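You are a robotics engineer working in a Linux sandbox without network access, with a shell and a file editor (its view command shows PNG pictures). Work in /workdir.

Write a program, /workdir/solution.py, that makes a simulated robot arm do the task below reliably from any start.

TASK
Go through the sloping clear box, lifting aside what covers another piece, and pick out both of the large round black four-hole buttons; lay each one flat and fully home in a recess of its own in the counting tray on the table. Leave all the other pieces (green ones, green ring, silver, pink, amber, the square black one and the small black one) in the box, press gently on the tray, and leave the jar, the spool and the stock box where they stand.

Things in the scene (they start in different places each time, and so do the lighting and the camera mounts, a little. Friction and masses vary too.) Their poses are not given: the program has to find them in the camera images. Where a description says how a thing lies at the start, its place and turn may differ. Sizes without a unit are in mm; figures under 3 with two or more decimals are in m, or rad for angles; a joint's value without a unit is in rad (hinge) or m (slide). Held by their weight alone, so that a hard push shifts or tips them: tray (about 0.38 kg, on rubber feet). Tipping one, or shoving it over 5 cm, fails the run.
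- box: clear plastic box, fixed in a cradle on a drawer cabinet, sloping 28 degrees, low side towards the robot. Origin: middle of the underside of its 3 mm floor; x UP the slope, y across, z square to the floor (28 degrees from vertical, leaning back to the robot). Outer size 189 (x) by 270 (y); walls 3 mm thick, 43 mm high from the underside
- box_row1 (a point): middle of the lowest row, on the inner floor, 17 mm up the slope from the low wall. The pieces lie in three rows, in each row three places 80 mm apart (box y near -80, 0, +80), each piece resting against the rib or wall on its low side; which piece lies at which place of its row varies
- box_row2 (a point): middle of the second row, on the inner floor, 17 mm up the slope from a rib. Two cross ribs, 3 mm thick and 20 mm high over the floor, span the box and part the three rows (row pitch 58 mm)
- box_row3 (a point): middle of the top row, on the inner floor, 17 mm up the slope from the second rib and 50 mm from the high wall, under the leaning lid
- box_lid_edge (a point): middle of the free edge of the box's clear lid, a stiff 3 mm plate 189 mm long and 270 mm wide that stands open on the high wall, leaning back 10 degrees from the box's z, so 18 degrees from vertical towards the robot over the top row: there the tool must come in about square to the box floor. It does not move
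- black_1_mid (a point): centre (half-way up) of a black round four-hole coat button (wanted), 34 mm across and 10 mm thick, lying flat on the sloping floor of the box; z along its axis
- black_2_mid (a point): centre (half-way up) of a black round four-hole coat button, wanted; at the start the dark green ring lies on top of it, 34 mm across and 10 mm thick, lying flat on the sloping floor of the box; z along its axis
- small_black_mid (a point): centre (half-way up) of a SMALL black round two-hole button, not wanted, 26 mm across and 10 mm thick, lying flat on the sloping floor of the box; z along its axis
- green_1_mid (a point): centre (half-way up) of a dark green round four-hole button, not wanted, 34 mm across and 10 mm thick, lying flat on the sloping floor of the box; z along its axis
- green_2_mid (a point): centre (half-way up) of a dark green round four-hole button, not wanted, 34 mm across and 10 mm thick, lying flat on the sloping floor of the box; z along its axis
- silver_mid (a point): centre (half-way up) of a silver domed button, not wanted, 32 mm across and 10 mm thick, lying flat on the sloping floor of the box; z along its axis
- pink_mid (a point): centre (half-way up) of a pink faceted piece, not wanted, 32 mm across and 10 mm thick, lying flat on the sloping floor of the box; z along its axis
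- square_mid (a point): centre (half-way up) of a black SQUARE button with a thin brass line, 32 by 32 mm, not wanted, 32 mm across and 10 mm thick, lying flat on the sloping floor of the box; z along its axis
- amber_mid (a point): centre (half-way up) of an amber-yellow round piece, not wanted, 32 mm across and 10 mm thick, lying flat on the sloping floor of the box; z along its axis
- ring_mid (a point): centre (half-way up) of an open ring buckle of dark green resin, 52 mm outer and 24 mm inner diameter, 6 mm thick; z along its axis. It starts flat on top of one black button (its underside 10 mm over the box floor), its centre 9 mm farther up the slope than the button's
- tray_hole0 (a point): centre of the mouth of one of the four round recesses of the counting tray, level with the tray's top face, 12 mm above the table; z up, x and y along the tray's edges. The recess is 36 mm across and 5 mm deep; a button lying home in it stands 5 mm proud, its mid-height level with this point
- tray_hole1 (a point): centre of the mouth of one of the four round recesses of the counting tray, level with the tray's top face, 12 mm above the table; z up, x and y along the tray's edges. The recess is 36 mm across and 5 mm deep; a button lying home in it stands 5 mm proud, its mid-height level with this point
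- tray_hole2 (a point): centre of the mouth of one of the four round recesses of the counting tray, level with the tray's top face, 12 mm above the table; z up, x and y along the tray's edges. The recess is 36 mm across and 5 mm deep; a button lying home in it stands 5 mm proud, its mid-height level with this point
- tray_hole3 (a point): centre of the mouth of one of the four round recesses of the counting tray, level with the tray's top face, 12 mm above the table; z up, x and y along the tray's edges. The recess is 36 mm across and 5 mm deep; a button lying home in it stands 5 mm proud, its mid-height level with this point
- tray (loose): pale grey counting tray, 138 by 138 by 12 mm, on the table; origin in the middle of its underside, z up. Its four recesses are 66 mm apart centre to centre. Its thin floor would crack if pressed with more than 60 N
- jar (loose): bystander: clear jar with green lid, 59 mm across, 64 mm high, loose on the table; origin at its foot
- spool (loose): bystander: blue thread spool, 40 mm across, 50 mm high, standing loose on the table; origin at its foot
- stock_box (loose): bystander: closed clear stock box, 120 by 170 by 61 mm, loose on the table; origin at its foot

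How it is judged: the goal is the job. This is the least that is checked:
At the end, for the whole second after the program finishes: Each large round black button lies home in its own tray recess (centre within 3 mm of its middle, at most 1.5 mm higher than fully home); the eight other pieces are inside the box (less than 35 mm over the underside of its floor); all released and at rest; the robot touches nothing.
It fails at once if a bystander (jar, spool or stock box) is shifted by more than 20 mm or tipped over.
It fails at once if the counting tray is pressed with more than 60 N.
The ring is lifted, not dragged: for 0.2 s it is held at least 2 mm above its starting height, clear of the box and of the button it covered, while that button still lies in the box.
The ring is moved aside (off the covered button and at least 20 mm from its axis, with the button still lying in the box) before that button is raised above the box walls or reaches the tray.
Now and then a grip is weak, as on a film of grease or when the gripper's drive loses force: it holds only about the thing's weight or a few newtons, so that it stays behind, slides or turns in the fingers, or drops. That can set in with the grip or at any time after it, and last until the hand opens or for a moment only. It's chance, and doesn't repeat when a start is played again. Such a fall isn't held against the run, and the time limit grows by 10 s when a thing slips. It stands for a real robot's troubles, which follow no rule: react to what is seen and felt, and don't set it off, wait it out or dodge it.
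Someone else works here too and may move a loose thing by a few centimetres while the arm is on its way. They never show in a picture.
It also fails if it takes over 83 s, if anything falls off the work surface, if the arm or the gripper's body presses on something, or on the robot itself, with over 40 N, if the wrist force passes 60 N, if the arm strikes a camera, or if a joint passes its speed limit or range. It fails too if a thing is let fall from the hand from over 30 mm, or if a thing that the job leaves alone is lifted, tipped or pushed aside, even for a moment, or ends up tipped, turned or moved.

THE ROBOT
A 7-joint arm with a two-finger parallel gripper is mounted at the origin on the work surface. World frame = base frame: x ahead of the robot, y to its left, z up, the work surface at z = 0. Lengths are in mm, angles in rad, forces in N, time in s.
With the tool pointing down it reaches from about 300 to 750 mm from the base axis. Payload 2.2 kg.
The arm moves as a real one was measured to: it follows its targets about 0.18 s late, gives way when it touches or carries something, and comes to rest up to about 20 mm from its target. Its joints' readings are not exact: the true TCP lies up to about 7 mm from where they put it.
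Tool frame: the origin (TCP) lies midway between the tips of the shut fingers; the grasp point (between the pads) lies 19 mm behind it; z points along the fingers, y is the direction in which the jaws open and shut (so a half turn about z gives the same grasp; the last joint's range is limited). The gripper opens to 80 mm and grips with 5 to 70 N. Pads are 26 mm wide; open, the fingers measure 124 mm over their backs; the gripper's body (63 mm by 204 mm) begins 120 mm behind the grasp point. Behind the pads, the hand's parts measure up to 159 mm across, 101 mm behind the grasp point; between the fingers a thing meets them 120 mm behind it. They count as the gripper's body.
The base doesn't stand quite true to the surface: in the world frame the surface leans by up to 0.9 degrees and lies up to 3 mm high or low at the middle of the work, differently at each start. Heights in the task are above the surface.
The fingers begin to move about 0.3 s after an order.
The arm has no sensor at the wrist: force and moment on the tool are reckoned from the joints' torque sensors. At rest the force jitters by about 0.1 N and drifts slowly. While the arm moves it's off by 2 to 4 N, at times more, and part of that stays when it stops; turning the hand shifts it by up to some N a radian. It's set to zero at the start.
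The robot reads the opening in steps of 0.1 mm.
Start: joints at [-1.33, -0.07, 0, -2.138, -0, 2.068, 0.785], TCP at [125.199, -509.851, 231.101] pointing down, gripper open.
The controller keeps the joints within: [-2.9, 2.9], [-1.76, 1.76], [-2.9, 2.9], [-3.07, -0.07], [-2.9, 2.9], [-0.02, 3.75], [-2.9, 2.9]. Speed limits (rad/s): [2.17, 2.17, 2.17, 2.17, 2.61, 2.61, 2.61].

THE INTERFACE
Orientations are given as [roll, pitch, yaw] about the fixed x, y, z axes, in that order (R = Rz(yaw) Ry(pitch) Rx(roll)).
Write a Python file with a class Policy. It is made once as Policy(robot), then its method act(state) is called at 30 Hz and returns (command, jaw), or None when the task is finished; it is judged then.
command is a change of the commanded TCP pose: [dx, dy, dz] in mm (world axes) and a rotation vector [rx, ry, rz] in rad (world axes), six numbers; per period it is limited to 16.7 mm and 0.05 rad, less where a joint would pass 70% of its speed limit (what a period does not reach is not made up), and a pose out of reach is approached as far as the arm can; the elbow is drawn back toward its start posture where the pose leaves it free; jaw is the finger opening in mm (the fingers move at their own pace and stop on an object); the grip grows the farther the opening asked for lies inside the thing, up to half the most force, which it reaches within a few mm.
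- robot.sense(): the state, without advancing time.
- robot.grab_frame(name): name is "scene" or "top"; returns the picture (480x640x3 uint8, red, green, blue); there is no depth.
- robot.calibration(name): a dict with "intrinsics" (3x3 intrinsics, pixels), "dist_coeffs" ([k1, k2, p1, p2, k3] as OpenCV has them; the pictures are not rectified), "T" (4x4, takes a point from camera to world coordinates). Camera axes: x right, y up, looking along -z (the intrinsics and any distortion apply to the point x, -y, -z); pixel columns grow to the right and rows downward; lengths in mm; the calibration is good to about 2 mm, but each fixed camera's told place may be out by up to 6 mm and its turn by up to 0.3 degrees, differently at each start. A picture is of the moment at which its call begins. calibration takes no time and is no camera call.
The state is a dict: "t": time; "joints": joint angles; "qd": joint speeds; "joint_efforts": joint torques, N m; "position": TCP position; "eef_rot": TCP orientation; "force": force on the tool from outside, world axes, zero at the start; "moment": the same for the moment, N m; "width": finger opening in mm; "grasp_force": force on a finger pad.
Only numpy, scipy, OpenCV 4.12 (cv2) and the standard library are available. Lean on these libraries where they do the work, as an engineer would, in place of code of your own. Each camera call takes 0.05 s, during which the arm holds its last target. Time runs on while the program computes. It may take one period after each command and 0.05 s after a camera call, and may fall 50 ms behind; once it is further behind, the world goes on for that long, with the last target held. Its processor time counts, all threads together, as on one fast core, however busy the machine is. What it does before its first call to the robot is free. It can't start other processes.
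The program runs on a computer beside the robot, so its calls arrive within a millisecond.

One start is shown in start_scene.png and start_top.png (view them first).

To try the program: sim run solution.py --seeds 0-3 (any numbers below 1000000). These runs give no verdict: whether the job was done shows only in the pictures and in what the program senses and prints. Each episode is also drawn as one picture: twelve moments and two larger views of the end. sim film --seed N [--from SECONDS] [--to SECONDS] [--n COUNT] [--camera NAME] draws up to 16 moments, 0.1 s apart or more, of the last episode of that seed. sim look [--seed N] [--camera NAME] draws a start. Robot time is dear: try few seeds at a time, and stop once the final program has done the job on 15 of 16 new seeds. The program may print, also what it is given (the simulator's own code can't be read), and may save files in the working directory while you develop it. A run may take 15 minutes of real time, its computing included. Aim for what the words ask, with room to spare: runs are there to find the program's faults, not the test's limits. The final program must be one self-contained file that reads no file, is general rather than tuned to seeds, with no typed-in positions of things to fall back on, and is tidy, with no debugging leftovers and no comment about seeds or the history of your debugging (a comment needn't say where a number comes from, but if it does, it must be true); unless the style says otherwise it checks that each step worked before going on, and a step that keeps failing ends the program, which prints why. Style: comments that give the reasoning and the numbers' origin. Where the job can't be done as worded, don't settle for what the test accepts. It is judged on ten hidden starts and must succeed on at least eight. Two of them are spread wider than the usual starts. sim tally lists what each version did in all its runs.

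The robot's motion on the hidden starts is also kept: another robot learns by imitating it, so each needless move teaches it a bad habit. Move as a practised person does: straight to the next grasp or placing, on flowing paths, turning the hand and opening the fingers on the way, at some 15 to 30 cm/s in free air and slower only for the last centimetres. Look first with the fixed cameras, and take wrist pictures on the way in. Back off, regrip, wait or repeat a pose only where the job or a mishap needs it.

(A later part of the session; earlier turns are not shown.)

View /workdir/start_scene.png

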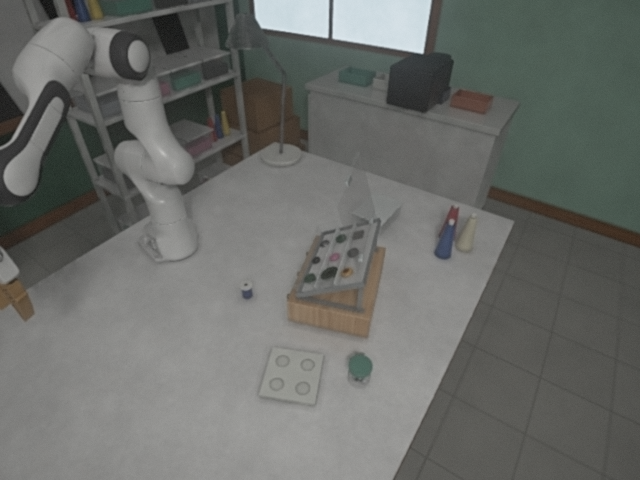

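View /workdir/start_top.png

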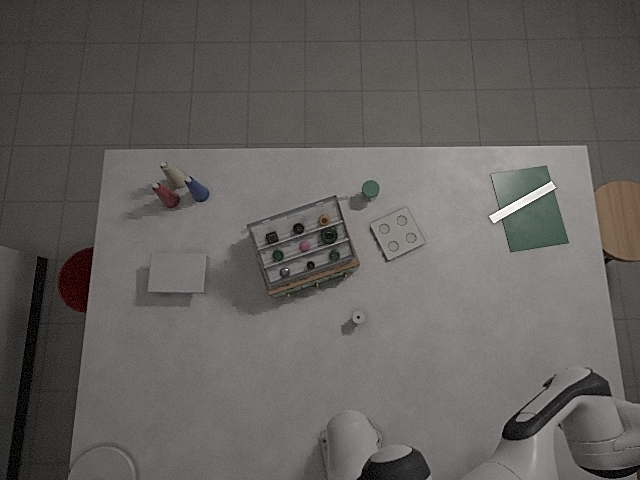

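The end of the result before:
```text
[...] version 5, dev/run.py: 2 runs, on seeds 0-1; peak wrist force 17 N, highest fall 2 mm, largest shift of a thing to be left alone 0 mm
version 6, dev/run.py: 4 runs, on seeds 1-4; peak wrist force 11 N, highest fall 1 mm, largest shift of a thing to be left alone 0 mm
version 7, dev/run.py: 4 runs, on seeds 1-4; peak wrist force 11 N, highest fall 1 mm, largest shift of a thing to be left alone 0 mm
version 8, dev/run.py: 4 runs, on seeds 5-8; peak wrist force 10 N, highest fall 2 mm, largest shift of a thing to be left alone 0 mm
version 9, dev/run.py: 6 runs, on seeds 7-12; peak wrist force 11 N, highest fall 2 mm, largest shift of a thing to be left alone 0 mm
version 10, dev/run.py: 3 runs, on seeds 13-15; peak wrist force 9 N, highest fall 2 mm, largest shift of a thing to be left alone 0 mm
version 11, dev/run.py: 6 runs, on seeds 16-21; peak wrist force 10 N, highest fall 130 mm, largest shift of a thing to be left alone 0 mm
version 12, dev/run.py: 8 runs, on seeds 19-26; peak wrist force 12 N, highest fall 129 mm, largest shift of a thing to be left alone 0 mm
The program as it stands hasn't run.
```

```bash
cd /workdir; sed -n 205,320p dev/task.py; cat dev/injB.py
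```

```text
        camera, tool, grey = view.camera, view.tool, shade(view.image)
        pixel, quality = sight_fingers(camera, warmth(view.image), 0.2, tool, view.opening, 5)
        if quality < 0.07:
            raise Mishap("the fingers are not to be seen")
        tool = Frame(camera.on_plane(pixel, tool.origin), tool.rpy)
        pixel, _ = sight_fingers(camera, grey, 0.5, tool, view.opening, 1, [tool.world(self.held + disc(*BUTTON))])
        tool = Frame(camera.on_plane(pixel, tool.origin), tool.rpy)
        self.offsets["table"] = self.offset("table") + tool.origin - view.tool.origin

        centre, along = tool.world(self.held), np.arange(-7, 7.01, 0.1)
        pixels, normals = outline(camera, tool.world(self.held + disc(*BUTTON)))
        shown = in_view(camera, pixels, [tool.world(finger(side, view.opening)) for side in (-1, 1)], 1.0)
        shifts = (camera.project(centre + np.outer(along, tool.axes[:, 0])) - camera.project(centre))[:, None]
        inside, outside = (sample(grey, (pixels + side * normals)[shown] + shifts).mean(1) for side in (-1, 1))
        self.held = self.held + [along[np.argmax(inside - outside)], 0, 0]
        log('held seen', (tool.origin - view.tool.origin) @ tool.axes, quality, along[np.argmax(inside - outside)], max(inside - outside))
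        self.track_tray(view, [tool.world(self.held + disc(*BUTTON))])

    def seen_home(self, recess):
        """Whether the scene camera sees a button in this recess, give or take its play and 2 mm of error."""
        view = self.view("scene", "table")
        self.track_tray(view, [self.tray.world(RECESSES[recess] + disc(*BUTTON))])
        proud = self.tray.world(RECESSES[recess] + UP * BUTTON_H / 4)     # only its upper half shows
        pixel, quality = sight_disc(view.camera, shade(view.image), proud, np.eye(3), (BUTTON_R, BUTTON_H / 2), 3)
        log('home', view.camera.on_plane(pixel, proud) - proud, quality)
        return quality > 0.08 and np.linalg.norm(view.camera.on_plane(pixel, proud) - proud) < 3.5

    def find(self, piece, grounds, least):
        """Look for a piece that went astray on the given (camera, place) pairs; True if a dark disc of its
        size, other than the known ones, matches with at least the given quality."""
        radius, height = piece.size
        views = {name: self.view(name, "box") for name in self.cameras}
        self.track_tray(views["scene"])
        known = self.others + [self.tray.world(RECESSES[i]) for i in self.filled]
        if piece is not self.ring:
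            known.append(self.ring.centre)
        floor = Frame(self.box.world([0, 0, FLOOR + height / 2]), self.box.rpy)
        table = Frame(REACH_MIDDLE + UP * (self.tray.origin[2] - TRAY_H + height / 2))
        found = []
        for name, place in grounds:
            view, camera, dark = views[name], self.cameras[name], darkness(views[name].image)
            if place == "box":
                plane, spots = floor, dark_spots(camera, dark, floor, BOX_HALF, radius)
            else:   # among the clutter, only what was not there at the start counts
                plane, spots = table, dark_spots(camera, dark - darkness(self.first[name]), table, REACH_HALF, radius)
            spots = [spot for spot in spots if REACH[0] < np.linalg.norm(spot[:2]) < REACH[1]]
            pixels = [camera.project(spot) for spot in spots]
            hidden = view.robot + [np.vstack(view.fingers)] * (place == "table")
            for spot, pixel, shown in zip(spots, pixels, in_view(camera, pixels, hidden, 2 if place == "box" else 5)):
                in_box = all(abs(floor.local(camera.on_plane(pixel, floor.origin, floor.normal))[:2]) < BOX_HALF - 10)
                if not shown or in_box != (place == "box") or min(np.linalg.norm(camera.project(known) - pixel, axis=1)) < 4.5:
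                    continue
                on_tray = camera.on_plane(pixel, self.tray.origin + UP * height / 2)
                if place == "table" and all(abs(self.tray.local(on_tray)[:2]) < TRAY_HALF):
                    spot = on_tray
                pixel, quality = sight_disc(camera, dark, spot, plane.axes, piece.size, 2, view.fingers)
                centre = camera.on_plane(pixel, spot, plane.normal) + self.top_to_scene * ((name, place) == ("top", "table"))
                found.append((quality, place, centre))
        found.sort(key=lambda f: -f[0])
        log('find', *[np.r_[f[2], f[0]] for f in found[:3]])
        if not found or found[0][0] < least:
            return False
        _, piece.place, centre = found[0]
        piece.raised = 0.0
        if piece is self.ring and np.linalg.norm(centre - self.covered.centre) < BUTTON_R + 2:
            piece.raised = BUTTON_H
        elif piece is not self.ring and min(np.linalg.norm(self.tray.world(RECESSES) - centre, axis=1)) < 7.5:
            piece.raised = -3.0     # within 6 mm of a recess's middle it tips or falls into it
        top, up = self.cameras["top"], self.axes_at(piece.place)[:, 2]
        piece.centre = top.on_plane(top.project(centre), centre + piece.raised * up, up)
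        return True

    def ring_is_aside(self):
        """Whether a ring that slipped happens to lie in the box, well out of the fingers' way."""
        ring = self.ring
        return ring.lifted and ring.place == "box" and np.linalg.norm(ring.centre - self.covered.centre) > 60

    # ---- Moving ----

    def pose(self, place, point, yaw=None):
        """The arm's pose for a TCP seen at this point: square to the box floor, or upright at the given yaw."""
        return np.r_[point - self.offset(place), (self.box.yaw, SLOPE) if place == "box" else (yaw, 0)]

    def over_box(self, x, y, height):
        return self.pose("box", self.box.world([x, y, FLOOR + height]))

    def facing_camera(self, point):
        """The yaw at which the scene camera looks between the fingers."""
        toward = self.cameras["scene"].place - point
        return np.arctan2(toward[1], toward[0])

    def travel(self, pose):
        """Go fast to a pose. A way into or out of the box passes high enough over its walls, and with the
        hand square to the floor, since an upright hand would strike the lid."""
        ends = [self.box.local(p[:3] + self.offset("box")) for p in (self.arm.goal, pose)]
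        edge = BOX_HALF + 45
        inside = [all(abs(end[:2]) < edge) and end[2] > 0 for end in ends]
        if inside[0] != inside[1]:
            a, b = ends if inside[0] else ends[::-1]
            way = b - a + 1e-9
            x, y, z = a + way * min((np.sign(way[:2]) * edge - a[:2]) / way[:2])
            self.arm.go(self.over_box(min(x, 20), y, max(z - FLOOR, HOVER)), FAST)
        self.arm.go(pose, FAST)

    def follow(self, left=0.0):
        while self.arm.left() > left:
            yield

    def descend(self, down, touch):
        """Follow the path until it is all but done (False) or the hand meets something (True).

        With touch set, the path is meant to end beyond a surface. A pad of the open hand feels a touch
        at once; with a piece held, it shows as a jump of the wrist force, whose level drifts too much."""
        arm, forces = self.arm, []
        while arm.left() > (-Arm.BLEND - 0.3 if touch else -Arm.BLEND / 2):
            forces.append(-arm.state["force"] @ down)
_P2=Policy
class Policy(_P2):
    def act(s,st):
        if not hasattr(s,'n'):
            rng=np.random.default_rng(int(abs(s.cameras['top'].place[0])*1e3)); s.k=rng.choice([1,1,2,3,3]); s.d=rng.uniform(0,.9 if s.k==2 else 2.6); s.n=0; s.was=False; s.t0=None; print('inject',s.k,round(s.d,2))
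        c=super().act(st)
        if s.holding and not s.was:
            s.n+=1
            if s.n==s.k: s.t0=st['t']+s.d
        s.was=s.holding
        if c is not None and s.t0 is not None and s.t0<st['t']<s.t0+.2: return c[0],(54 if s.k==2 else 36)
        return c
```

```bash
cd /workdir; sed -n 315,368p dev/task.py
```

```text

        With touch set, the path is meant to end beyond a surface. A pad of the open hand feels a touch
        at once; with a piece held, it shows as a jump of the wrist force, whose level drifts too much."""
        arm, forces = self.arm, []
        while arm.left() > (-Arm.BLEND - 0.3 if touch else -Arm.BLEND / 2):
            forces.append(-arm.state["force"] @ down)
            self.rest_force = np.median(forces[-12:-3] or forces)
            velocity = (jacobians(arm.state["joints"])[1] @ arm.state["qd"])[:3]
            stalled = velocity @ down < CREEP / 2 and np.linalg.norm(velocity) < CREEP     # at speed the force jitters
            held_up = stalled and (forces[-1] - self.rest_force > 2.5 or arm.error[:3] @ down > 3)
            if held_up or (not self.holding and arm.state["grasp_force"] > 0.8):
                arm.stay()
                return True
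            yield
        return False

    def learn_height(self, place, camera, point, level):
        """A touch at a point came higher by level than expected: the hand was seen that much too high on
        the camera's ray. The sighting across the ray still holds."""
        ray = unit(point - self.cameras[camera].place)
        self.offsets[place] = self.offset(place) - ray / (ray @ self.axes_at(place)[:, 2]) * level

    def grip(self, piece):
        """Close on a piece; False if the fingers have it but without force."""
        arm, across = self.arm, 2 * piece.size[0]
        arm.jaw, deadline = across - 16, arm.clock + 0.9
        while arm.state["grasp_force"] < FIRM and arm.clock < deadline:
            yield
        log('grip', arm.state["width"], arm.state["grasp_force"])
        # The pads yield: a firm grip reads 3 to 10 mm less than the piece's width.
        if not arm.jaw + 2 < arm.state["width"] < across + 1:
            self.floor_felt = False     # the last touch may have been on something else
            raise Mishap("the fingers did not close on it")
        self.holding = True
        return arm.state["grasp_force"] >= FIRM

    def release(self, opening):
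        """Open until the piece is free."""
        self.holding, self.arm.jaw = False, opening
        width, deadline = self.arm.state["width"], self.arm.clock + 1
        while self.arm.state["width"] < min(width + 2, opening - 1) and self.arm.clock < deadline:
            yield

    def finger_gaps(self, piece):
        """How far from a piece in the box the tips come down, on its -y and +y side: 6.5 mm, or midway
        between it and a wall or a neighbour, allowing for the finger's thickness at their height."""
        x, y, _ = self.box.local(piece.centre)
        neighbours = [(centre, BUTTON_R) for centre in self.others]
        if piece is not self.ring:
            neighbours.append((self.ring.centre, RING_R))
        gaps = []
        for side in (-1, 1):
            limits = [BOX_HALF[1] - 3 - side * y - np.interp(WALL_TOP - FLOOR - piece.raised, *FINGER.T)]
            for centre, radius in neighbours:
```

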